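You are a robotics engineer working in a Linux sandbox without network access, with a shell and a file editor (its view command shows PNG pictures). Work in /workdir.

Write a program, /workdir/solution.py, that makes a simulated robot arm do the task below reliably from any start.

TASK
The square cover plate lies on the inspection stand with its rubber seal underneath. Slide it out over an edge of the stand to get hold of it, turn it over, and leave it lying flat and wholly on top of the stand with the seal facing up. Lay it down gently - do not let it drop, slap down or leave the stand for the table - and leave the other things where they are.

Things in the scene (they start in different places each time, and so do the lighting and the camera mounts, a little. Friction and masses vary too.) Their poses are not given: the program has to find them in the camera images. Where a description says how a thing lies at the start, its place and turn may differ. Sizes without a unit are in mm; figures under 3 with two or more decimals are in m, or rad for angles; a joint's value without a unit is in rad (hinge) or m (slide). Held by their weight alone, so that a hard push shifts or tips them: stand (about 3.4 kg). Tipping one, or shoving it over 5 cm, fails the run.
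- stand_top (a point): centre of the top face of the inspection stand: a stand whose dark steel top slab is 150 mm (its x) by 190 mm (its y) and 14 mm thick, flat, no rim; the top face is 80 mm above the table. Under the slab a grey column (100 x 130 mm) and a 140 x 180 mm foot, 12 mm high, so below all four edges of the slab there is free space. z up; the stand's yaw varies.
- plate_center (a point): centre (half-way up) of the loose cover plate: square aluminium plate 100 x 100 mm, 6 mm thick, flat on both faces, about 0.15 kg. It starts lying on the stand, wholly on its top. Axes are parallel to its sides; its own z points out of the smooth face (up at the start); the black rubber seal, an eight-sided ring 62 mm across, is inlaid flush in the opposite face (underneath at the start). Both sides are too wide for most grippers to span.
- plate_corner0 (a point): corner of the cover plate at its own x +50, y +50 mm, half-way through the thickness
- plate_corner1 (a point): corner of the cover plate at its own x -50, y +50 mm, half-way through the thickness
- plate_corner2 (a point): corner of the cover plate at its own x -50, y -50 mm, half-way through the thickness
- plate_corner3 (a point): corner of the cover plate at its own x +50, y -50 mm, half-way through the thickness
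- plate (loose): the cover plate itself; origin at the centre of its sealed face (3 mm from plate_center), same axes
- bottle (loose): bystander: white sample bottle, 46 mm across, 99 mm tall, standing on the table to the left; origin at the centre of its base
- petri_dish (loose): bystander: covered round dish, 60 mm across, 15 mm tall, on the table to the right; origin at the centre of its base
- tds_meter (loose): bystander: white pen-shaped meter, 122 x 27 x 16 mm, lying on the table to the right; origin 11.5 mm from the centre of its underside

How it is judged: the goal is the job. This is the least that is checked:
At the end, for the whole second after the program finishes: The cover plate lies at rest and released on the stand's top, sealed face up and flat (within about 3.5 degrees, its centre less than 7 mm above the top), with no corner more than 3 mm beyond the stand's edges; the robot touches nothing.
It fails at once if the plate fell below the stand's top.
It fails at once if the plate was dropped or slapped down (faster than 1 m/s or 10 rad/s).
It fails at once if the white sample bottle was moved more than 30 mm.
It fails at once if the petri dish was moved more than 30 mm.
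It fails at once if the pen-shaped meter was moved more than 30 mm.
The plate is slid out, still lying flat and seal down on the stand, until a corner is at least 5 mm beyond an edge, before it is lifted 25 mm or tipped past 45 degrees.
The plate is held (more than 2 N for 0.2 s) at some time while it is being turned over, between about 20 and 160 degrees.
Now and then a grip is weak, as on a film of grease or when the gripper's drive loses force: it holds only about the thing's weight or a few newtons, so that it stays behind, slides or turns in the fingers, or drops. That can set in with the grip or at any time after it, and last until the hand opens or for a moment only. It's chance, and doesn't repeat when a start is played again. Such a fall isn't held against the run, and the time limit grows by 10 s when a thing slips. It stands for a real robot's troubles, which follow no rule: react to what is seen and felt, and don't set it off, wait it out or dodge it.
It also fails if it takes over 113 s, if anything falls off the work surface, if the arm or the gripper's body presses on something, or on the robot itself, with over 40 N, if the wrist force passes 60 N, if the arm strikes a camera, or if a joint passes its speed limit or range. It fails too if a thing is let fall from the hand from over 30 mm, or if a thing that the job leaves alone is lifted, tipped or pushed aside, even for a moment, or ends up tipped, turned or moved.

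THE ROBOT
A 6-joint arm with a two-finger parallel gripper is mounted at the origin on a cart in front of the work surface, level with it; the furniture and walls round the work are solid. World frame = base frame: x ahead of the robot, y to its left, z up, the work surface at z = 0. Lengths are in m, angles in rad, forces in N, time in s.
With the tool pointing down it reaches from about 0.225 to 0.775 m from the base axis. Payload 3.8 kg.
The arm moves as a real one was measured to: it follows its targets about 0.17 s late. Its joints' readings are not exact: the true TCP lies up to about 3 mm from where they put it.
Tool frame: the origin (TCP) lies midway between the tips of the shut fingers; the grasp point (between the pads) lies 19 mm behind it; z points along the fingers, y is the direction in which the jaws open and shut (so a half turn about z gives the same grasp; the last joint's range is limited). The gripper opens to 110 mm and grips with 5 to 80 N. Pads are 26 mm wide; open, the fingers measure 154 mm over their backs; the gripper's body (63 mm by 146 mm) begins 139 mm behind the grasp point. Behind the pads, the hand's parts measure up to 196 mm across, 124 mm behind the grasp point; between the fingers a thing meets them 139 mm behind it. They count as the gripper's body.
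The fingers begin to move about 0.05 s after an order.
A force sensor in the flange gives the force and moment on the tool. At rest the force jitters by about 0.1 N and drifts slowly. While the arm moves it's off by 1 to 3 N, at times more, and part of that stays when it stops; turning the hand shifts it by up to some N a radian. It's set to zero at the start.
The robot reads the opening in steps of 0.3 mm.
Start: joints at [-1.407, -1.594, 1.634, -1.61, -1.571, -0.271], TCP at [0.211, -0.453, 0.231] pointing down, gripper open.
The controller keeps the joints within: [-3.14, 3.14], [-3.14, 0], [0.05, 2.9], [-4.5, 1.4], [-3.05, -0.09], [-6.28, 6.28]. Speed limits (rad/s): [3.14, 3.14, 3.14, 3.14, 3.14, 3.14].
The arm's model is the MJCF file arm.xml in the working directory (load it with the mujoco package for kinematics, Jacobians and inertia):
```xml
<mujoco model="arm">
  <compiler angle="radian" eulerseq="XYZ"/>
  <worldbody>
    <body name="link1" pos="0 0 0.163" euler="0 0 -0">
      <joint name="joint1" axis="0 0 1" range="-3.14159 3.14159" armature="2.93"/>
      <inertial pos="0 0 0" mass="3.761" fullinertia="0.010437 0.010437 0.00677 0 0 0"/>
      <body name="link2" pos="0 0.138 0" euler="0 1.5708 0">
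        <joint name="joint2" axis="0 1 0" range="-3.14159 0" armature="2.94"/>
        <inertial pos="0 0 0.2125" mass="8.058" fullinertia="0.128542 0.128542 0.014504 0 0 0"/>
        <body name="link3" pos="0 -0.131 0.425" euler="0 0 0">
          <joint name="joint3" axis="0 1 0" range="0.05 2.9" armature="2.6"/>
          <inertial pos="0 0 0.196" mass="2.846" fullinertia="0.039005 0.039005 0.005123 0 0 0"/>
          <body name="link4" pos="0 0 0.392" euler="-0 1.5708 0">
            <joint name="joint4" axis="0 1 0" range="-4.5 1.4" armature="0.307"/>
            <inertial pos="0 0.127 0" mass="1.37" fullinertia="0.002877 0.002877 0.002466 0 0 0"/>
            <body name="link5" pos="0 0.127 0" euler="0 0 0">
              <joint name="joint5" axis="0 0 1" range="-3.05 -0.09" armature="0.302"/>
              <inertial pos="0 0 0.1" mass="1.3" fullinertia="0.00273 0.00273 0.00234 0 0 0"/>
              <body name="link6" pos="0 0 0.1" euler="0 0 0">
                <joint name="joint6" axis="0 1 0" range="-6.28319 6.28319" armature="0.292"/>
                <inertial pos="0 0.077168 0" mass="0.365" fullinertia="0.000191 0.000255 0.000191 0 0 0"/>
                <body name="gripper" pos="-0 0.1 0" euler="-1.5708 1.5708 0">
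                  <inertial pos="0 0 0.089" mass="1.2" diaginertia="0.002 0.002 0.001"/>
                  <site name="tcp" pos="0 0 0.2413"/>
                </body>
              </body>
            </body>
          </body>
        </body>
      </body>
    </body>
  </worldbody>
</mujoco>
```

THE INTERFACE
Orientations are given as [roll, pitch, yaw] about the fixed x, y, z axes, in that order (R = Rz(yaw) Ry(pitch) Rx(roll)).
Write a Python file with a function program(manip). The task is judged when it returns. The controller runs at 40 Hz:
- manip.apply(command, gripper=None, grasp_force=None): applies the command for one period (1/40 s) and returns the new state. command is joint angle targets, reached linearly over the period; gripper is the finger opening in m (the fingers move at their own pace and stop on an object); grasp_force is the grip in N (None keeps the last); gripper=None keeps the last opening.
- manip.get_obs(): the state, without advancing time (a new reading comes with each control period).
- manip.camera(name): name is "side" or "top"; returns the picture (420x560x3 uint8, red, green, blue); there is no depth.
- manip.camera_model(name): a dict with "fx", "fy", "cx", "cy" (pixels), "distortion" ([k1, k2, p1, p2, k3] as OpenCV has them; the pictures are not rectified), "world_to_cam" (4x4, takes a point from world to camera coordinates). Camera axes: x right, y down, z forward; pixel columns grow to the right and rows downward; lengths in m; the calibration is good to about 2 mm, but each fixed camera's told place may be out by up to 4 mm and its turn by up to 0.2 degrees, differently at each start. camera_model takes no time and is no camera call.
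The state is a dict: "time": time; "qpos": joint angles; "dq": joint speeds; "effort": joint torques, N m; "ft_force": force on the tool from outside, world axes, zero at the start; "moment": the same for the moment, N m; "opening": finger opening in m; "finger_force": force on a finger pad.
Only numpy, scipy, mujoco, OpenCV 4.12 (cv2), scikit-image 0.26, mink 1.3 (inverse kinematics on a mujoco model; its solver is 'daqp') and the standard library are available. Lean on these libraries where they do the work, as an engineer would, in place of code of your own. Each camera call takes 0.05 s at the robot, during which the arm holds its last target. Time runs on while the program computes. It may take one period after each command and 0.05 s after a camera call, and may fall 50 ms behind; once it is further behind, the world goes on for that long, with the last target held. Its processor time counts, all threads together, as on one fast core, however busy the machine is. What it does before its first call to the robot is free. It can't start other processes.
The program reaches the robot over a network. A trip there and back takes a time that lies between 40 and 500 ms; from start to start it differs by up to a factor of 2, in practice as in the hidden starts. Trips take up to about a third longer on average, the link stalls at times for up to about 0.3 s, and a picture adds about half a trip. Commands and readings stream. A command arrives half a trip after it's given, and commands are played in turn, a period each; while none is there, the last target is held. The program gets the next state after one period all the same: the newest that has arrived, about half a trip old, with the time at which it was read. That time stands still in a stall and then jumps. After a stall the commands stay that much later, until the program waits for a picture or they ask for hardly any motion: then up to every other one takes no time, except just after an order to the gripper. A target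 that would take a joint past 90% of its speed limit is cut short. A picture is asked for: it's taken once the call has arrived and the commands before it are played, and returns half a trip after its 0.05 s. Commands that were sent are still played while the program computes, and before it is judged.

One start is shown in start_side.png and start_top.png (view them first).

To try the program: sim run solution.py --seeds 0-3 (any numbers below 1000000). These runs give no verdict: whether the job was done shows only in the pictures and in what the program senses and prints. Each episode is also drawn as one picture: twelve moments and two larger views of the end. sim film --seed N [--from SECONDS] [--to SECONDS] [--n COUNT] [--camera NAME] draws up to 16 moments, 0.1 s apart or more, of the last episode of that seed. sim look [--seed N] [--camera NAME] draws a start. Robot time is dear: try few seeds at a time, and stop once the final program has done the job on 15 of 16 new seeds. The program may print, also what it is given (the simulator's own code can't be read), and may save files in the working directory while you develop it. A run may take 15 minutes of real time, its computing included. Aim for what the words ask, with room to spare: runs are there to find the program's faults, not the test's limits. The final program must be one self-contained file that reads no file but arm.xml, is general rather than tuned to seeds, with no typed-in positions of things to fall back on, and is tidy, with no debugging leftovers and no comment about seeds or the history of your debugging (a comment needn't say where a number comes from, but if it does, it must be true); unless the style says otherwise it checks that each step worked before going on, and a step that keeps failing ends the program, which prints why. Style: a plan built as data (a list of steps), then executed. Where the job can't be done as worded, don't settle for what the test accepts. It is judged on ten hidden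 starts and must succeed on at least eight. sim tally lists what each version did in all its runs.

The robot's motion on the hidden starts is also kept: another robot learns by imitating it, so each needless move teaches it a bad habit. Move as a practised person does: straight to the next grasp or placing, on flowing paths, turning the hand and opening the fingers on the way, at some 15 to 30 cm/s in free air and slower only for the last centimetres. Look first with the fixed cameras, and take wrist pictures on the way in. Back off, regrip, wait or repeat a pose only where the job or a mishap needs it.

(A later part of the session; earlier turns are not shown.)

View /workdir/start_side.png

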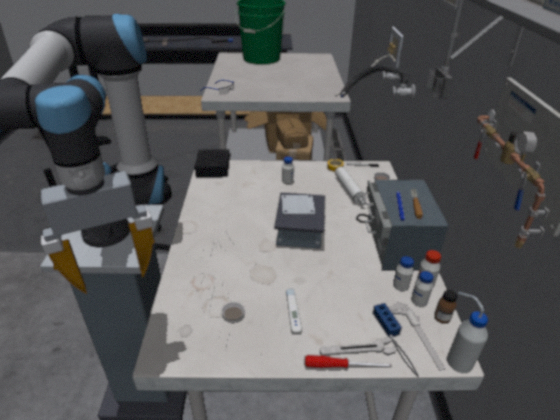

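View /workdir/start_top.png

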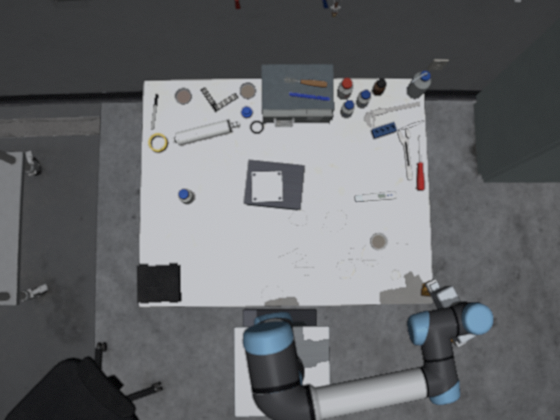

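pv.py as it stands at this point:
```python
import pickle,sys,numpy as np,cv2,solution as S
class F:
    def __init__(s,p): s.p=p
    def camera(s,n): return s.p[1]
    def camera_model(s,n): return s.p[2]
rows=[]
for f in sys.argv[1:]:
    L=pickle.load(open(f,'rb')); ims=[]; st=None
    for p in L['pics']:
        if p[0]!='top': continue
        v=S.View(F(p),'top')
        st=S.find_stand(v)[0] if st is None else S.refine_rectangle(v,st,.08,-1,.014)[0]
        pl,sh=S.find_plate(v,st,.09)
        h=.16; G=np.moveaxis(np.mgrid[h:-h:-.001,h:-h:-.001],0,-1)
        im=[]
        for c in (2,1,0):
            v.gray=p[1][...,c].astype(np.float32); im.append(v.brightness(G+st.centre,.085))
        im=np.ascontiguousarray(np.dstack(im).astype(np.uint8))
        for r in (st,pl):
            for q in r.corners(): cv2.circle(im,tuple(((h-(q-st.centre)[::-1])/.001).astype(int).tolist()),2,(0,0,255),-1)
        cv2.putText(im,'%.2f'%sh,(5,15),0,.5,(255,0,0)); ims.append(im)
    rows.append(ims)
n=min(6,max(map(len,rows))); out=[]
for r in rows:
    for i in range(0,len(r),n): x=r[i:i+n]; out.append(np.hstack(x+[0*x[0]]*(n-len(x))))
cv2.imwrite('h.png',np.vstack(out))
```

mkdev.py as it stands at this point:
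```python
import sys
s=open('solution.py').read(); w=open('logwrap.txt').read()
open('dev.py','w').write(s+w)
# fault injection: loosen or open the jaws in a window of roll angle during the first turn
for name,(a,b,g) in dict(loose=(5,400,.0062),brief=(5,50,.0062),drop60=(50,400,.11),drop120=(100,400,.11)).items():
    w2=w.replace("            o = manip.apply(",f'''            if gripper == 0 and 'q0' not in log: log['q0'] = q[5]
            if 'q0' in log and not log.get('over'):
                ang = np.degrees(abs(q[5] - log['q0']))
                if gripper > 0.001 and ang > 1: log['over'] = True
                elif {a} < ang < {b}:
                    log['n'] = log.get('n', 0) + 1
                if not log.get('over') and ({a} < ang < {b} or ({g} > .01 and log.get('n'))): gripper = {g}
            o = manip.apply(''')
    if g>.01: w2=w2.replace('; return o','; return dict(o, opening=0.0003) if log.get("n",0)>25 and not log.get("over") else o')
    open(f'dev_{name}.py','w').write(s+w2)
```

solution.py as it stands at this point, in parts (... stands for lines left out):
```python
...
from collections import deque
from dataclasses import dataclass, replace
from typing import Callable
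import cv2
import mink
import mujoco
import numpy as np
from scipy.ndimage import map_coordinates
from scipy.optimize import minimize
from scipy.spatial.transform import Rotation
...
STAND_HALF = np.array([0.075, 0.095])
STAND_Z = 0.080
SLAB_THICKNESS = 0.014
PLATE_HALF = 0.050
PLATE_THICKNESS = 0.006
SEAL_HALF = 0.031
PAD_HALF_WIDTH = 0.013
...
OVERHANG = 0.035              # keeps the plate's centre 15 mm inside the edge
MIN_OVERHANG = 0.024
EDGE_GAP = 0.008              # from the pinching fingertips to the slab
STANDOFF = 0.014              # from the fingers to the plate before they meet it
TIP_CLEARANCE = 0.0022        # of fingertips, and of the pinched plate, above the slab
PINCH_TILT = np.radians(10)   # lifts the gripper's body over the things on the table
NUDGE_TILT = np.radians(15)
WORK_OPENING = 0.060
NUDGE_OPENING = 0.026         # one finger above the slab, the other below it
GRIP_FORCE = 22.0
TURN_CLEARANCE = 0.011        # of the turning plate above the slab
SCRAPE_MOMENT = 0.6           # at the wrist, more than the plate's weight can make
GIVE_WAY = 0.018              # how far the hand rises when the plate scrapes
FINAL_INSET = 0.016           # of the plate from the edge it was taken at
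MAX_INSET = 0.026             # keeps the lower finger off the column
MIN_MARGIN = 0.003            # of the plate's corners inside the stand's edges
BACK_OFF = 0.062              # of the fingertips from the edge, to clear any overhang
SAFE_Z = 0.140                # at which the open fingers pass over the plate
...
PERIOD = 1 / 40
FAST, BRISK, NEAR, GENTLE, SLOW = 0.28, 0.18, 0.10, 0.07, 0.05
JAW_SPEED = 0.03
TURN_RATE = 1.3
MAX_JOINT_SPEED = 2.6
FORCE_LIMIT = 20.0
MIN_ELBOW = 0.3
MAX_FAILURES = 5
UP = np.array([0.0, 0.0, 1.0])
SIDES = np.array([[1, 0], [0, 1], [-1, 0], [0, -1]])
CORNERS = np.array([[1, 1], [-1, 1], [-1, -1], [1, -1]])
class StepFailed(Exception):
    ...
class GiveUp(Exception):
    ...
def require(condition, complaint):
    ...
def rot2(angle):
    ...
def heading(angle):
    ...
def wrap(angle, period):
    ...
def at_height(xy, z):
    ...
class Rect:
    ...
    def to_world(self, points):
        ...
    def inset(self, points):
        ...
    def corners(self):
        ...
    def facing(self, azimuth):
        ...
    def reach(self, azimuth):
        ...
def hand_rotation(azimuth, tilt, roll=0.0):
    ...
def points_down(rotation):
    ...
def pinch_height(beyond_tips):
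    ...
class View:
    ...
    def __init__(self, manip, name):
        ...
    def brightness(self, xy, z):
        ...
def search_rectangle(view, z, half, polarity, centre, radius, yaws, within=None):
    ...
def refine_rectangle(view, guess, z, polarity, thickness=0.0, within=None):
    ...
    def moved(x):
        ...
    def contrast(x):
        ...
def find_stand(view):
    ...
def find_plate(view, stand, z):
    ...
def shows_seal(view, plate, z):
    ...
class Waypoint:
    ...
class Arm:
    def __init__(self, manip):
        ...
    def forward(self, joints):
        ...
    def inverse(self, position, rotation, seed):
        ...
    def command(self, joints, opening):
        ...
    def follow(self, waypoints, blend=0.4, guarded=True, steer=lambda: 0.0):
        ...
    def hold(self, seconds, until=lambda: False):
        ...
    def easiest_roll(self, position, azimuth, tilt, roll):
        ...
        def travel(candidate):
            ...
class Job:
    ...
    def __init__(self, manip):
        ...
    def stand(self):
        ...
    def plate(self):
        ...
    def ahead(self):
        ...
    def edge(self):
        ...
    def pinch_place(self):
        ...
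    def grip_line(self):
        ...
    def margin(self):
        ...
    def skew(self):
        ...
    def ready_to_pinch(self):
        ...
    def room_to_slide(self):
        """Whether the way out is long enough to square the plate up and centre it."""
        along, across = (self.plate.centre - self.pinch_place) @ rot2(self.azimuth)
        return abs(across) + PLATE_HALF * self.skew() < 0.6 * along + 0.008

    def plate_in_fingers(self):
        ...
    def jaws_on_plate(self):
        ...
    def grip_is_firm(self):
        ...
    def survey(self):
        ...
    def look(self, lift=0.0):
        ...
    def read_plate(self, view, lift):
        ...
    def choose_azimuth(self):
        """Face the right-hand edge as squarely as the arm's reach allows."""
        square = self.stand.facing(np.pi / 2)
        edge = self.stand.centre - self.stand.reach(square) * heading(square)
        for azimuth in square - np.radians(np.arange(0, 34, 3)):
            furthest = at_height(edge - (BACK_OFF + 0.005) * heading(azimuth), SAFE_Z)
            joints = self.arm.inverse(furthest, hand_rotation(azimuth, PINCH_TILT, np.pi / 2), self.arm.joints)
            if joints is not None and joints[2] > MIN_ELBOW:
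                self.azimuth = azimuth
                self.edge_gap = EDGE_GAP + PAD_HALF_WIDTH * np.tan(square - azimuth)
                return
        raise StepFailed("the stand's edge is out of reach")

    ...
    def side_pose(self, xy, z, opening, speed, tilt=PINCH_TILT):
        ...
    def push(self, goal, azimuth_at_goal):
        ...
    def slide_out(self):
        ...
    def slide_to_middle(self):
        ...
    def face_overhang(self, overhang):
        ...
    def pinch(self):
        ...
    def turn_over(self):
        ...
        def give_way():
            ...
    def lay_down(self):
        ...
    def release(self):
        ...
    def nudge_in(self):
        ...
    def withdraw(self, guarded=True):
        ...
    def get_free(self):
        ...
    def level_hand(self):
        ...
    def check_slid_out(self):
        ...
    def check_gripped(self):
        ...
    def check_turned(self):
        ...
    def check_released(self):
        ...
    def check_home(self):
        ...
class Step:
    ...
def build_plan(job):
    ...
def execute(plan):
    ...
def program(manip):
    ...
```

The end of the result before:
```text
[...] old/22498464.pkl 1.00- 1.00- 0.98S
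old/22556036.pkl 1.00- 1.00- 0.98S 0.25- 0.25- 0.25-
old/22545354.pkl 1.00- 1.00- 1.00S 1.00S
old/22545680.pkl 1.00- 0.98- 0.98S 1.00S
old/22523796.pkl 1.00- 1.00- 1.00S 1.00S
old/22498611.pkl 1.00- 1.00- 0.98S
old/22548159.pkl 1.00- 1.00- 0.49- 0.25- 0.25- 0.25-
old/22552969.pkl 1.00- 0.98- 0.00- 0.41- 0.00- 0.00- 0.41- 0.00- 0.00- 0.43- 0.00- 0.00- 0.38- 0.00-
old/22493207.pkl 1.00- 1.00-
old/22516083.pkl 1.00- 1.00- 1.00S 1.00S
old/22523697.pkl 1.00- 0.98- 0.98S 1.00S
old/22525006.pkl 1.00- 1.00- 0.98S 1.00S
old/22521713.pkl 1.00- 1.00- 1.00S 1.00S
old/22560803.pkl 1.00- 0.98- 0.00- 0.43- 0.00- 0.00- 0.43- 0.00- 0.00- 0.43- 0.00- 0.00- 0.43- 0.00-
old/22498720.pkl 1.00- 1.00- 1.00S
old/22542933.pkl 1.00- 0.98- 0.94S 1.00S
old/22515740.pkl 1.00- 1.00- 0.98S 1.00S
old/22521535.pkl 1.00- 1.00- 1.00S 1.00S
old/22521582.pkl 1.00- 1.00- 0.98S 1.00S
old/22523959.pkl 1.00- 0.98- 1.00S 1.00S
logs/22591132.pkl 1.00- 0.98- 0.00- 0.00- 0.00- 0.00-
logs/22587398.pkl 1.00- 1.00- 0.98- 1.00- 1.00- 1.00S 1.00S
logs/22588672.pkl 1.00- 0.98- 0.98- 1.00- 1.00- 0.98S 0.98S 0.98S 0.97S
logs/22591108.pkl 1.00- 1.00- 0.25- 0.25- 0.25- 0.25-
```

```bash
cd /workdir; python - <<'E'
import re
s=open('solution.py').read()
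s=re.sub(r'        print\("(overhang|turned)".*\n','',s)
a="        return abs(across) + PLATE_HALF * self.skew() < 0.6 * along + 0.008"
assert a in s
s=s.replace(a,"        return along > 0.06 or abs(across) + PLATE_HALF * self.skew() < 0.6 * along + 0.008")
open('solution.py','w').write(s)
w=open('logwrap.txt').read()
open('dev_obl.py','w').write(s.replace("square - np.radians(np.arange(0, 34, 3))","square - np.radians(np.arange(21, 34, 3))")+w)
open('dev_wp.py','w').write(s+w.replace("            o = manip.apply(","""            if gripper == 0: log['c'] = 1
            if log.get('c') and gripper > .03: log['over'] = 1
            if not log.get('over'): grasp_force = 5
            o = manip.apply("""))
E
python mkdev.py; mv logs/* old/; sim run dev_obl.py --seeds 32-33 | grep -v 'drawn\|printed';  sim run dev_wp.py --seeds 34 | grep -v 'drawn\|printed'; sim run dev_loose.py --seeds 35 | grep -v 'drawn\|printed'; python pv.py logs/*; cat solution.py
```

View /workdir/h.png

```text
seed 32: ran (26.76 s, 0.13 s of it while the program computed)
  peaks (forces smoothed over 0.04 s; joint_speed as a share of its limit): {'wrist_N': 2.11, 'joint_speed': 0.45}
    Failed to withdraw: the plate is not wholly on the stand.
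    Done: seal up, corners at least 21 mm inside the stand's edges.
    log logs/22608860.pkl
seed 33: ran (31.42 s, 0.08 s of it while the program computed)
  peaks (forces smoothed over 0.04 s; joint_speed as a share of its limit): {'wrist_N': 1.68, 'joint_speed': 0.5}
    Failed to withdraw: the plate is not wholly on the stand.
    Done: seal up, corners at least 21 mm inside the stand's edges.
    log logs/22609152.pkl
2 run
seed 34: ran (25.54 s, 0.12 s of it while the program computed)
  peaks (forces smoothed over 0.04 s; joint_speed as a share of its limit): {'wrist_N': 2.72, 'joint_speed': 0.41}
    Failed to pinch the overhang: the grip is weak.
    Done: seal up, corners at least 14 mm inside the stand's edges.
    log logs/22612649.pkl
1 run
seed 35: ran (31.43 s, 0.1 s of it while the program computed)
  peaks (forces smoothed over 0.04 s; joint_speed as a share of its limit): {'wrist_N': 2.16, 'joint_speed': 0.44}
    The plate slipped in the grip and touched the slab; the hand gave way.
    Failed to withdraw: the plate is not wholly on the stand.
    Done: seal up, corners at least 21 mm inside the stand's edges.
    log logs/22616263.pkl
1 run
"""Turn the cover plate over on its inspection stand.

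Two fingertips push the plate out over the stand's right-hand edge.  The hand
pinches the overhang from the side, rolls half a turn low over the stand, lays
the plate down and nudges it back onto the top.  The plan is a list of steps,
each with its check; after a failed step it is built anew from a fresh look.
"""
from collections import deque
from dataclasses import dataclass, replace
from typing import Callable

import cv2
import mink
import mujoco
import numpy as np
from scipy.ndimage import map_coordinates
from scipy.optimize import minimize
from scipy.spatial.transform import Rotation

# The things (m).
STAND_HALF = np.array([0.075, 0.095])
STAND_Z = 0.080
SLAB_THICKNESS = 0.014
PLATE_HALF = 0.050
PLATE_THICKNESS = 0.006
SEAL_HALF = 0.031
PAD_HALF_WIDTH = 0.013

# The technique (m, rad, N, N m).
OVERHANG = 0.035              # keeps the plate's centre 15 mm inside the edge
MIN_OVERHANG = 0.024
EDGE_GAP = 0.008              # from the pinching fingertips to the slab
STANDOFF = 0.014              # from the fingers to the plate before they meet it
TIP_CLEARANCE = 0.0022        # of fingertips, and of the pinched plate, above the slab
PINCH_TILT = np.radians(10)   # lifts the gripper's body over the things on the table
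NUDGE_TILT = np.radians(15)
WORK_OPENING = 0.060
NUDGE_OPENING = 0.026         # one finger above the slab, the other below it
GRIP_FORCE = 22.0
TURN_CLEARANCE = 0.011        # of the turning plate above the slab
SCRAPE_MOMENT = 0.6           # at the wrist, more than the plate's weight can make
GIVE_WAY = 0.018              # how far the hand rises when the plate scrapes
FINAL_INSET = 0.016           # of the plate from the edge it was taken at
MAX_INSET = 0.026             # keeps the lower finger off the column
MIN_MARGIN = 0.003            # of the plate's corners inside the stand's edges
BACK_OFF = 0.062              # of the fingertips from the edge, to clear any overhang
SAFE_Z = 0.140                # at which the open fingers pass over the plate

# Motion (s, m/s, rad/s, N).
PERIOD = 1 / 40
FAST, BRISK, NEAR, GENTLE, SLOW = 0.28, 0.18, 0.10, 0.07, 0.05
JAW_SPEED = 0.03
TURN_RATE = 1.3
MAX_JOINT_SPEED = 2.6
FORCE_LIMIT = 20.0
MIN_ELBOW = 0.3
MAX_FAILURES = 5

UP = np.array([0.0, 0.0, 1.0])
SIDES = np.array([[1, 0], [0, 1], [-1, 0], [0, -1]])
CORNERS = np.array([[1, 1], [-1, 1], [-1, -1], [1, -1]])


class StepFailed(Exception):
    """A step did not have its effect; the job may still be saved."""


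class GiveUp(Exception):
    """Going on would do harm."""


def require(condition, complaint):
    if not condition:
        raise StepFailed(complaint)


# ---------------------------------------------------------------- geometry

def rot2(angle):
    c, s = np.cos(angle), np.sin(angle)
    return np.array([[c, -s], [s, c]])


def heading(angle):
    return np.array([np.cos(angle), np.sin(angle)])


def wrap(angle, period):
    return (angle + period / 2) % period - period / 2


def at_height(xy, z):
    return np.array([xy[0], xy[1], z])


@dataclass
class Rect:
    """A level rectangle: centre, yaw and half sizes."""
    centre: np.ndarray
    yaw: float
    half: np.ndarray

    def to_world(self, points):
        return points @ rot2(self.yaw).T + self.centre

    def inset(self, points):
        """How far points lie inside the outline (negative: outside)."""
        return (self.half - np.abs((points - self.centre) @ rot2(self.yaw))).min(-1)

    def corners(self):
        return self.to_world(CORNERS * self.half)

    def facing(self, azimuth):
        """The direction of the rectangle's axis that is nearest to azimuth."""
        return azimuth + wrap(self.yaw - azimuth, np.pi / 2)

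    def reach(self, azimuth):
        """The distance from the centre to the outline in a direction."""
        return 1 / (np.abs(heading(azimuth - self.yaw)) / self.half).max()


def hand_rotation(azimuth, tilt, roll=0.0):
    """Fingers along azimuth and tilted down; at roll 0 the jaws open sideways."""
    return Rotation.from_euler("ZYZ", [azimuth, np.pi / 2 + tilt, roll])


def points_down(rotation):
    return rotation.apply(UP)[2] < -0.7


def pinch_height(beyond_tips):
    """The fingertips' height at which a tilted plate that reaches so far past them just clears the slab."""
    return STAND_Z + TIP_CLEARANCE + PLATE_THICKNESS / 2 + beyond_tips * np.sin(PINCH_TILT)


# ------------------------------------------------------------------ vision

class View:
    """One picture, read at points of the world."""

    def __init__(self, manip, name):
        self.gray = manip.camera(name).astype(np.float32).mean(2) + 5
        self.model = manip.camera_model(name)
        world_to_cam = np.asarray(self.model["world_to_cam"])
        self.rotation, self.shift = world_to_cam[:3, :3], world_to_cam[:3, 3]
        self.eye = -self.rotation.T @ self.shift

    def brightness(self, xy, z):
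        m = self.model
        k1, k2, _, _, k3 = m["distortion"]
        cam = xy @ self.rotation[:, :2].T + np.multiply.outer(z, self.rotation[:, 2]) + self.shift
        ray = cam[..., :2] / cam[..., 2:]
        r2 = (ray * ray).sum(-1, keepdims=True)
        ray = ray * (1 + r2 * (k1 + r2 * (k2 + r2 * k3)))
        pixels = [ray[..., 1] * m["fy"] + m["cy"], ray[..., 0] * m["fx"] + m["cx"]]
        return map_coordinates(self.gray, pixels, order=1, mode="nearest")


def search_rectangle(view, z, half, polarity, centre, radius, yaws, within=None):
    """The pose on a 4 mm grid whose outline has the most contrast.

    polarity is +1 for a bright rectangle and -1 for a dark one.  Given
    `within`, only contrast inside that rectangle counts.
    """
    cell = 0.004
    n = int(radius / cell)
    grid = np.moveaxis(np.mgrid[-n:n + 1, -n:n + 1], 0, -1) * cell
    image = polarity * np.log(view.brightness(grid + centre, z))
    mask = np.ones_like(image) if within is None else np.float32(within.inset(grid + centre) > cell)
    best_score, best = -np.inf, None
    for yaw in yaws:
        turn = cv2.getRotationMatrix2D((n, n), -np.degrees(yaw), 1)
        turned = cv2.warpAffine(image, turn, image.shape, borderMode=cv2.BORDER_REPLICATE)
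        counts = cv2.warpAffine(mask, turn, image.shape)
        score = 0
        for axis in (0, 1):
            across, along = np.round(np.roll(half, axis) / cell).astype(int)
            rise = (np.roll(turned, -1, axis) - np.roll(turned, 1, axis)) * counts
            window = (2 * along - 3, 1) if axis == 0 else (1, 2 * along - 3)
            rise = cv2.blur(np.clip(rise, -0.22, 0.22), window)
            score = score + np.roll(rise, across, axis) - np.roll(rise, -across, axis)
        peak = np.unravel_index(score.argmax(), score.shape)
        if score[peak] > best_score:
            best_score, best = score[peak], Rect(centre + rot2(yaw) @ grid[peak], yaw, half)
    return best


def refine_rectangle(view, guess, z, polarity, thickness=0.0, within=None):
    """Fit an outline to the picture; also returns the share of it that shows."""
    normals = np.repeat(SIDES, 24, 0)
    spread = np.tile(np.linspace(-0.9, 0.9, 24), 4)[:, None]
    outline = (normals + np.abs(normals[:, ::-1]) * spread) * guess.half
    if within is not None:
        keep = within.inset(guess.to_world(outline)) > 0.004
        outline, normals = outline[keep], normals[keep]
    if len(outline) < 32:
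        return guess, 0.0
    towards_eye = ((view.eye[:2] - guess.to_world(outline)) * (normals @ rot2(guess.yaw).T)).sum(1) > 0
    heights = z - thickness * towards_eye
    probes = outline + np.array([-0.006, -0.002, 0.002, 0.006])[:, None, None] * normals

    def moved(x):
        return Rect(guess.centre + x[:2] * 0.001, guess.yaw + x[2] * 0.015, guess.half)

    def contrast(x):
        deep, inner, outer, far = view.brightness(moved(x).to_world(probes), heights)
        return polarity * (inner - outer) / (deep + far)

    simplex = np.vstack([np.zeros(3), 2 * np.eye(3)])
    fit = minimize(lambda x: -contrast(x).mean(), simplex[0], method="Nelder-Mead",
                   options={"initial_simplex": simplex, "xatol": 0.1})
    return moved(fit.x), np.mean(contrast(fit.x) > 0.05)


def find_stand(view):
    """Search the arm's reach for the dark slab."""
    rough = search_rectangle(view, STAND_Z, STAND_HALF, -1, np.array([0.5, 0.0]), 0.40,
                             np.radians(np.arange(-90, 90, 4)))
    return refine_rectangle(view, rough, STAND_Z, -1, SLAB_THICKNESS)


def find_plate(view, stand, z):
    """The bright plate, from those of its edges that lie over the slab."""
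    rough = search_rectangle(view, z, np.full(2, PLATE_HALF), +1, stand.centre, 0.18,
                             stand.yaw + np.radians(np.arange(-45, 45, 5)), stand)
    return refine_rectangle(view, rough, z, +1, within=stand)


def shows_seal(view, plate, z):
    """Whether a dark line runs round the plate where the seal's long sides lie."""
    spread = np.linspace(-0.018, 0.018, 9)[:, None, None] * SIDES[:, ::-1]
    offsets = SEAL_HALF + np.linspace(-0.009, 0.009, 13)
    profiles = view.brightness(plate.to_world(offsets[:, None, None, None] * SIDES + spread), z).mean(1)
    dips = profiles[3:-3].min(0) / np.minimum(profiles[0], profiles[-1])
    return np.sum(dips < 0.9) >= 2


# --------------------------------------------------------------------- arm

@dataclass
class Waypoint:
    """A hand pose and opening, and the speed of the stretch that leads to it."""
    position: np.ndarray
    rotation: Rotation
    opening: float
    speed: float


class Arm:
    def __init__(self, manip):
        model = mujoco.MjModel.from_xml_path("arm.xml")
        self.kinematics = mink.Configuration(model)
        self.tcp_task = mink.FrameTask("tcp", "site", position_cost=1.0, orientation_cost=0.3)
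        self.limits = [mink.ConfigurationLimit(model)]
        self.manip = manip
        self.state = manip.get_obs()
        self.joints = np.array(self.state["qpos"])
        self.target = Waypoint(*self.forward(self.joints), self.state["opening"], FAST)
        self.peak_touch = 0.0
        self.recent_forces = deque(maxlen=int(1 / PERIOD))

    def forward(self, joints):
        self.kinematics.update(joints)
        pose = self.kinematics.get_transform_frame_to_world("tcp", "site").as_matrix()
        return pose[:3, 3], Rotation.from_matrix(pose[:3, :3])

    def inverse(self, position, rotation, seed):
        """Joint angles near the seed for a hand pose, or None."""
        self.kinematics.update(seed)
        turn = mink.SO3.from_matrix(rotation.as_matrix())
        self.tcp_task.set_target(mink.SE3.from_rotation_and_translation(turn, position))
        for _ in range(25):
            if np.abs(self.tcp_task.compute_error(self.kinematics)).max() < 2e-5:
                return self.kinematics.q.copy()
            step = mink.solve_ik(self.kinematics, [self.tcp_task], 1.0, "daqp", 1e-6, limits=self.limits)
            self.kinematics.integrate_inplace(step, min(1.0, 0.4 / np.abs(step).max()))
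        return None

    def command(self, joints, opening):
        self.state = self.manip.apply(joints, gripper=float(opening), grasp_force=GRIP_FORCE)
        self.joints = joints
        self.peak_touch = max(self.peak_touch, self.state["finger_force"])
        self.recent_forces.append(np.array(self.state["ft_force"]))

    def follow(self, waypoints, blend=0.4, guarded=True, steer=lambda: 0.0):
        """Move through waypoints, rounding corners and ends over `blend` seconds.

        `steer` is asked in each period for an offset to the position.
        """
        points = [self.target, *waypoints]
        times, quaternions = [0.0], [self.target.rotation.as_quat()]
        for a, b in zip(points, points[1:]):
            travel = max(np.linalg.norm(b.position - a.position), abs(b.opening - a.opening) / 2)
            turn = (b.rotation * a.rotation.inv()).magnitude()
            times.append(times[-1] + max(travel / b.speed, turn / TURN_RATE, 1e-3))
            quaternion = b.rotation.as_quat()
            quaternions.append(quaternion * np.copysign(1, quaternion @ quaternions[-1]))
        table = np.column_stack([[p.position for p in points], quaternions, [p.opening for p in points]])
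        window = np.hanning(int(blend / PERIOD) + 2)[1:-1]
        ticks = np.arange(1 - len(window), times[-1] / PERIOD + len(window)) * PERIOD
        path = np.column_stack([np.convolve(np.interp(ticks, times, column), window / window.sum(), "valid")
                                for column in table.T])
        for row in path[1:]:
            target = Waypoint(row[:3] + steer(), Rotation.from_quat(row[3:7]), row[7], FAST)
            joints = self.inverse(target.position, target.rotation, self.joints)
            require(joints is not None, "a pose is out of reach")
            periods = int(np.abs(joints - self.joints).max() / (MAX_JOINT_SPEED * PERIOD)) + 1
            for between in np.linspace(self.joints, joints, periods + 1)[1:]:
                self.command(between, target.opening)
            self.target = target
            if guarded:
                # Only a quick change counts: the sensor's offset wanders as the hand turns.
                jolt = np.linalg.norm(self.recent_forces[-1] - self.recent_forces[0])
                require(jolt < FORCE_LIMIT, "the hand ran into something")

    def hold(self, seconds, until=lambda: False):
        """Keep still for a time, or until a condition holds."""
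        for _ in range(int(seconds / PERIOD)):
            if until():
                break
            self.command(self.joints, self.target.opening)
< truncated lines 346-429 >
...CE

    # Looking

    def survey(self):
        """Find stand and plate, and split the difference between the two cameras."""
        top, side = View(self.manip, "top"), View(self.manip, "side")
        self.seen_stand, shown = find_stand(top)
        require(shown > 0.5, "the stand is not to be seen")
        self.read_plate(top, 0.0)
        other, shown = find_plate(side, self.seen_stand, STAND_Z + PLATE_THICKNESS)
        difference = other.centre - self.seen_plate.centre
        if shown > 0.5 and np.linalg.norm(difference) < 0.02:
            self.bias = difference / 2
        self.choose_azimuth()

    def look(self, lift=0.0):
        view = View(self.manip, "top")
        stand, shown = refine_rectangle(view, self.seen_stand, STAND_Z, -1, SLAB_THICKNESS)
        if shown > 0.5:
            self.seen_stand = stand
        self.read_plate(view, lift)

    def read_plate(self, view, lift):
        z = STAND_Z + PLATE_THICKNESS + lift
        plate, shown = find_plate(view, self.seen_stand, z)
        require(shown > 0.6 and self.seen_stand.inset(plate.centre) > -0.01, "the plate is not to be seen on the stand")
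        self.seen_plate, self.seal_up = plate, shows_seal(view, plate, z)

    def choose_azimuth(self):
        """Face the right-hand edge as squarely as the arm's reach allows."""
        square = self.stand.facing(np.pi / 2)
        edge = self.stand.centre - self.stand.reach(square) * heading(square)
        for azimuth in square - np.radians(np.arange(0, 34, 3)):
            furthest = at_height(edge - (BACK_OFF + 0.005) * heading(azimuth), SAFE_Z)
            joints = self.arm.inverse(furthest, hand_rotation(azimuth, PINCH_TILT, np.pi / 2), self.arm.joints)
            if joints is not None and joints[2] > MIN_ELBOW:
                self.azimuth = azimuth
                self.edge_gap = EDGE_GAP + PAD_HALF_WIDTH * np.tan(square - azimuth)
                return
        raise StepFailed("the stand's edge is out of reach")

    # Actions

    def side_pose(self, xy, z, opening, speed, tilt=PINCH_TILT):
        return Waypoint(at_height(xy, z), hand_rotation(self.azimuth, tilt, self.roll), opening, speed)

    def push(self, goal, azimuth_at_goal):
        """Come down behind the plate and push it with the sides of both fingertips."""
        plate, here = self.plate, self.arm.target
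        azimuth = plate.facing(azimuth_at_goal)
        roll = self.arm.easiest_roll(at_height(plate.centre, STAND_Z), azimuth, np.pi / 2, 0.0)
        start, end = (hand_rotation(a, np.pi / 2, roll) for a in (azimuth, azimuth_at_goal))
        behind = PLATE_HALF + PAD_HALF_WIDTH
        touch = plate.centre - behind * heading(azimuth)
        down = touch - STANDOFF * heading(azimuth)
        stop = goal - behind * heading(azimuth_at_goal)
        straight = stop - min(0.015, np.linalg.norm(stop - touch) / 3) * heading(azimuth_at_goal)
        route = [(at_height((here.position[:2] + 3 * down) / 4, STAND_Z + 0.08),
                  Rotation.concatenate([here.rotation, start]).mean([1, 5]), FAST),
                 (at_height(down, STAND_Z + 0.045), start, FAST),
                 (at_height(down, self.tip_z + 0.012), start, NEAR),
                 (at_height(down, self.tip_z), start, SLOW),
                 (at_height(touch, self.tip_z), start, SLOW),
                 (at_height(straight, self.tip_z), end, NEAR),
                 (at_height(stop, self.tip_z), end, SLOW)]
        if not points_down(here.rotation):
            route.insert(0, (at_height(self.edge, SAFE_Z), here.rotation, BRISK))
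        self.arm.peak_touch = 0.0
        self.arm.follow([Waypoint(p, r, WORK_OPENING, speed) for p, r, speed in route], blend=0.5)

    def slide_out(self):
        self.push(self.pinch_place, self.azimuth + np.pi)

    def slide_to_middle(self):
        """Push the plate in from the side of the stand that it is nearest to."""
        stand, plate = self.stand, self.plate
        offset = (plate.centre - stand.centre) @ rot2(stand.yaw)
        axis = np.argmax(np.abs(offset) - stand.half)
        inward = stand.yaw + axis * np.pi / 2 + np.pi * (offset[axis] > 0)
        sideways = 0.4 * abs(offset[axis])
        goal = offset - np.clip(offset, -sideways, sideways)
        goal[axis] = 0.0
        self.push(stand.to_world(goal), inward)

    def face_overhang(self, overhang):
        """Bring the open jaws round in front of the overhang, one above the other."""
        here = self.arm.target
        front = self.edge - (overhang + STANDOFF) * self.ahead
        self.roll = self.arm.easiest_roll(at_height(front, STAND_Z), self.azimuth, PINCH_TILT, np.pi / 2)
        route = [self.side_pose(front, pinch_height(2 * PLATE_HALF - OVERHANG + self.edge_gap), WORK_OPENING, NEAR)]
        if points_down(here.rotation):
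            lifted = here.position + at_height(0.006 * self.ahead, 0.03)
            route = [replace(here, position=lifted, speed=NEAR),
                     self.side_pose(front - 0.008 * self.ahead, SAFE_Z, WORK_OPENING, FAST), *route]
        self.arm.follow(route, blend=0.5)

    def pinch(self):
        """Slip the jaws over the overhang; the lower one tilts the plate up as they shut."""
        crossing, overhang = self.grip_line()
        depth = min(overhang, OVERHANG) - self.edge_gap
        xy, self.pinch_z = crossing + (depth - overhang) * self.ahead, pinch_height(2 * PLATE_HALF - depth)
        self.arm.follow([self.side_pose(xy, self.pinch_z, WORK_OPENING, GENTLE),
                         self.side_pose(xy, self.pinch_z, 0.0, JAW_SPEED)], blend=0.3)
        self.arm.hold(1.5, until=self.jaws_on_plate)
        self.arm.hold(0.6, until=self.grip_is_firm)

    def turn_over(self):
        """Roll half a turn with the plate's low edge just above the slab, which catches it if it slips."""
        here = self.arm.target
        end = at_height(self.edge - self.edge_gap * self.ahead, self.pinch_z)
        half_turn = -np.copysign(np.pi, self.arm.joints[5])
        lift, crest = 0.003, PLATE_HALF + TURN_CLEARANCE
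        route = [replace(here, position=here.position + lift * UP, speed=SLOW)]
        for share in np.linspace(0, 1, 19)[1:]:
            height = lift + (crest - lift) * np.sin(np.pi * share)
            rotation = hand_rotation(self.azimuth, PINCH_TILT, self.roll + share * half_turn)
            route.append(Waypoint(here.position + share * (end - here.position) + height * UP, rotation, 0.0, FAST))
        route.append(replace(route[-1], position=end, speed=SLOW))
        free_moment = np.array(self.arm.state["moment"])
        scraped, rise = False, 0.0

        def give_way():
            nonlocal scraped, rise
            require(self.plate_in_fingers(), "the plate left the fingers")
            scraped = scraped or np.linalg.norm(self.arm.state["moment"] - free_moment) > SCRAPE_MOMENT
            rise += 0.12 * (GIVE_WAY * scraped - rise)
            return rise * UP

        self.arm.follow(route, steer=give_way)
        self.roll += half_turn
        self.arm.hold(0.15)
        if scraped:
            print("The plate slipped in the grip and touched the slab; the hand gave way.")

    def lay_down(self):
        """Make up for any shift of the plate in the grip, and let it down."""
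        here, plate = self.arm.target, self.plate
        inside = (plate.centre - self.grip_line()[0]) @ self.ahead
        advance = np.clip(0.012 - inside, 0.0, EDGE_GAP - 0.002)
        if inside + advance < 0.005:
            raise GiveUp("the plate has slid so deep into the fingers that it would tip off the stand")
        shift = self.edge - self.grip_line()[0] + advance * self.ahead
        z = pinch_height(((plate.corners() - here.position[:2]) @ self.ahead).max())
        if np.linalg.norm(shift) > 0.010 or advance > 0.002 or here.position[2] > z + 0.003:
            self.pinch_z = z
            self.arm.follow([self.side_pose(here.position[:2] + shift, z, 0.0, SLOW)], blend=0.25)
            self.seen_plate = replace(self.seen_plate, centre=self.seen_plate.centre + shift)
        self.release()

    def release(self):
        """Open slowly, so that the plate rides down on the lower finger."""
        self.arm.follow([replace(self.arm.target, opening=WORK_OPENING, speed=JAW_SPEED)], 0.2, guarded=False)

    def nudge_in(self):
        """Push the plate home with the upper fingertip; the lower one passes under the slab.

        The tip starts level with the slab, where its push cannot tip the overhang
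        down, and rises just before the edge.
        """
        crossing, overhang = self.grip_line()
        overhang += 2 * PAD_HALF_WIDTH * np.tan(self.skew())
        askew = self.plate.facing(self.azimuth) - self.stand.facing(self.azimuth)
        inset = min(FINAL_INSET + PLATE_HALF * abs(np.sin(askew)), MAX_INSET)
        lead, drop = NUDGE_OPENING / 2 * np.sin(NUDGE_TILT), NUDGE_OPENING / 2 * np.cos(NUDGE_TILT)
        tip_route = [(-overhang - STANDOFF, STAND_Z, NEAR),
                     (-overhang, STAND_Z, SLOW),
                     (-min(overhang, self.edge_gap + 0.010), STAND_Z, GENTLE),
                     (-min(overhang, self.edge_gap + 0.001), self.tip_z, GENTLE),
                     (inset - 0.01, self.tip_z, GENTLE),
                     (inset, self.tip_z, SLOW)]
        route = [self.side_pose(crossing - (overhang + STANDOFF) * self.ahead, self.pinch_z - 0.008,
                                WORK_OPENING, NEAR)]
        route += [self.side_pose(crossing + (along - lead) * self.ahead, z - drop, NUDGE_OPENING, speed, NUDGE_TILT)
                  for along, z, speed in tip_route]
        self.arm.follow(route, blend=0.35)

    def withdraw(self, guarded=True):
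        """Take the hand off the stand and out of the top camera's way."""
        here = self.arm.target
        if points_down(here.rotation):
            first = at_height(here.position, max(here.position[2], SAFE_Z))
            last = at_height(self.edge - 0.15 * self.ahead, SAFE_Z + 0.03)
        else:
            room = max(0.0, BACK_OFF + (here.position[:2] - self.edge) @ self.ahead)
            first = here.position - at_height(room * self.ahead, 0)
            last = at_height(first, max(first[2], SAFE_Z))
        self.arm.follow([replace(here, position=first, speed=BRISK),
                         replace(here, position=last, speed=BRISK)], guarded=guarded)

    def get_free(self):
        """After a failed step, set down whatever is still held and make room for a look."""
        here = self.arm.target
        if here.opening < NUDGE_OPENING / 2:
            if here.position[2] > self.pinch_z + 0.002:
                self.level_hand()
            self.release()
        self.withdraw(guarded=False)

    def level_hand(self):
        """End a broken-off turn the shorter way, and bring a plate that is still held down to the slab."""
        here = self.arm.target
        self.roll = min((self.roll, self.roll + np.pi), key=lambda roll: (
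            hand_rotation(self.azimuth, PINCH_TILT, roll) * here.rotation.inv()).magnitude())
        level = self.side_pose(here.position, here.position[2] + 0.015, 0.0, NEAR)
        self.arm.follow([replace(level, rotation=here.rotation), level], guarded=False)
        if self.plate_in_fingers():
            down = self.side_pose(self.edge - self.edge_gap * self.ahead, self.pinch_z, 0.0, SLOW)
            self.arm.follow([down], guarded=False)

    # Checks

    def check_slid_out(self):
        """See the overhang.  The fingers know where they left the plate, which corrects the camera."""
        self.look()
        error = (self.pinch_place - self.plate.centre) @ self.ahead
        if self.arm.peak_touch < 0.05 and error < -0.012:
            self.tip_z = STAND_Z + TIP_CLEARANCE / 3
            raise StepFailed("the fingertips passed over the plate")
        if abs(error) < 0.012:
            self.bias = self.bias + error * self.ahead
        require(self.ready_to_pinch(), "the plate does not stick out as it should")

    def check_gripped(self):
        require(self.jaws_on_plate(), "the jaws did not shut on the plate")
        require(self.grip_is_firm(), "the grip is weak")

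    def check_turned(self):
        self.look(lift=self.arm.target.position[2] - self.pinch_z + 0.008)
        require(self.plate_in_fingers(), "the plate left the fingers")
        require(self.seal_up, "the seal does not face up")

    def check_released(self):
        self.arm.hold(1.0, until=lambda: not self.jaws_on_plate())
        require(not self.jaws_on_plate(), "the jaws did not open")

    def check_home(self):
        self.look()
        require(self.seal_up, "the seal does not face up")
        require(self.margin() > MIN_MARGIN, "the plate is not wholly on the stand")


# -------------------------------------------------------------------- plan

@dataclass
class Step:
    name: str
    action: Callable[[], None]
    check: Callable[[], None] = lambda: None


def build_plan(job):
    """The steps that finish the job from the scene as last seen."""
    slide_in = Step("slide the plate to the middle", job.slide_to_middle)
    finish = Step("withdraw", job.withdraw, job.check_home)
    if job.seal_up:
        return [] if job.margin() > MIN_MARGIN else [slide_in, finish]
    if job.ready_to_pinch():
        plan = [Step("face the overhang", lambda: job.face_overhang(job.grip_line()[1]))]
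    else:
        plan = [] if job.room_to_slide() else [slide_in, Step("withdraw", job.withdraw, job.look)]
        plan += [Step("slide the plate out", job.slide_out),
                 Step("face the overhang", lambda: job.face_overhang(OVERHANG), job.check_slid_out)]
    return plan + [Step("pinch the overhang", job.pinch, job.check_gripped),
                   Step("turn the plate over", job.turn_over, job.check_turned),
                   Step("lay the plate down", job.lay_down, job.check_released),
                   Step("nudge the plate in", job.nudge_in),
                   finish]


def execute(plan):
    """Carry out steps until one fails; returns what went wrong, or None."""
    for step in plan:
        try:
            step.action()
            step.check()
        except StepFailed as failure:
            return f"{step.name}: {failure}"
    return None


def program(manip):
    job = Job(manip)
    first_steps = [Step("find stand and plate", job.survey)]
    for _ in range(MAX_FAILURES):
        try:
            trouble = execute(first_steps) or execute(build_plan(job))
        except GiveUp as reason:
            print(f"Stopping: {reason}.")
            return
        if trouble is None:
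            print(f"Done: seal up, corners at least {job.margin() * 1000:.0f} mm inside the stand's edges.")
            return
        print(f"Failed to {trouble}.")
        if job.azimuth is not None:
            first_steps = [Step("get the hand free", job.get_free), Step("look again", job.look)]
    print(f"Stopping after {MAX_FAILURES} failures.")
```

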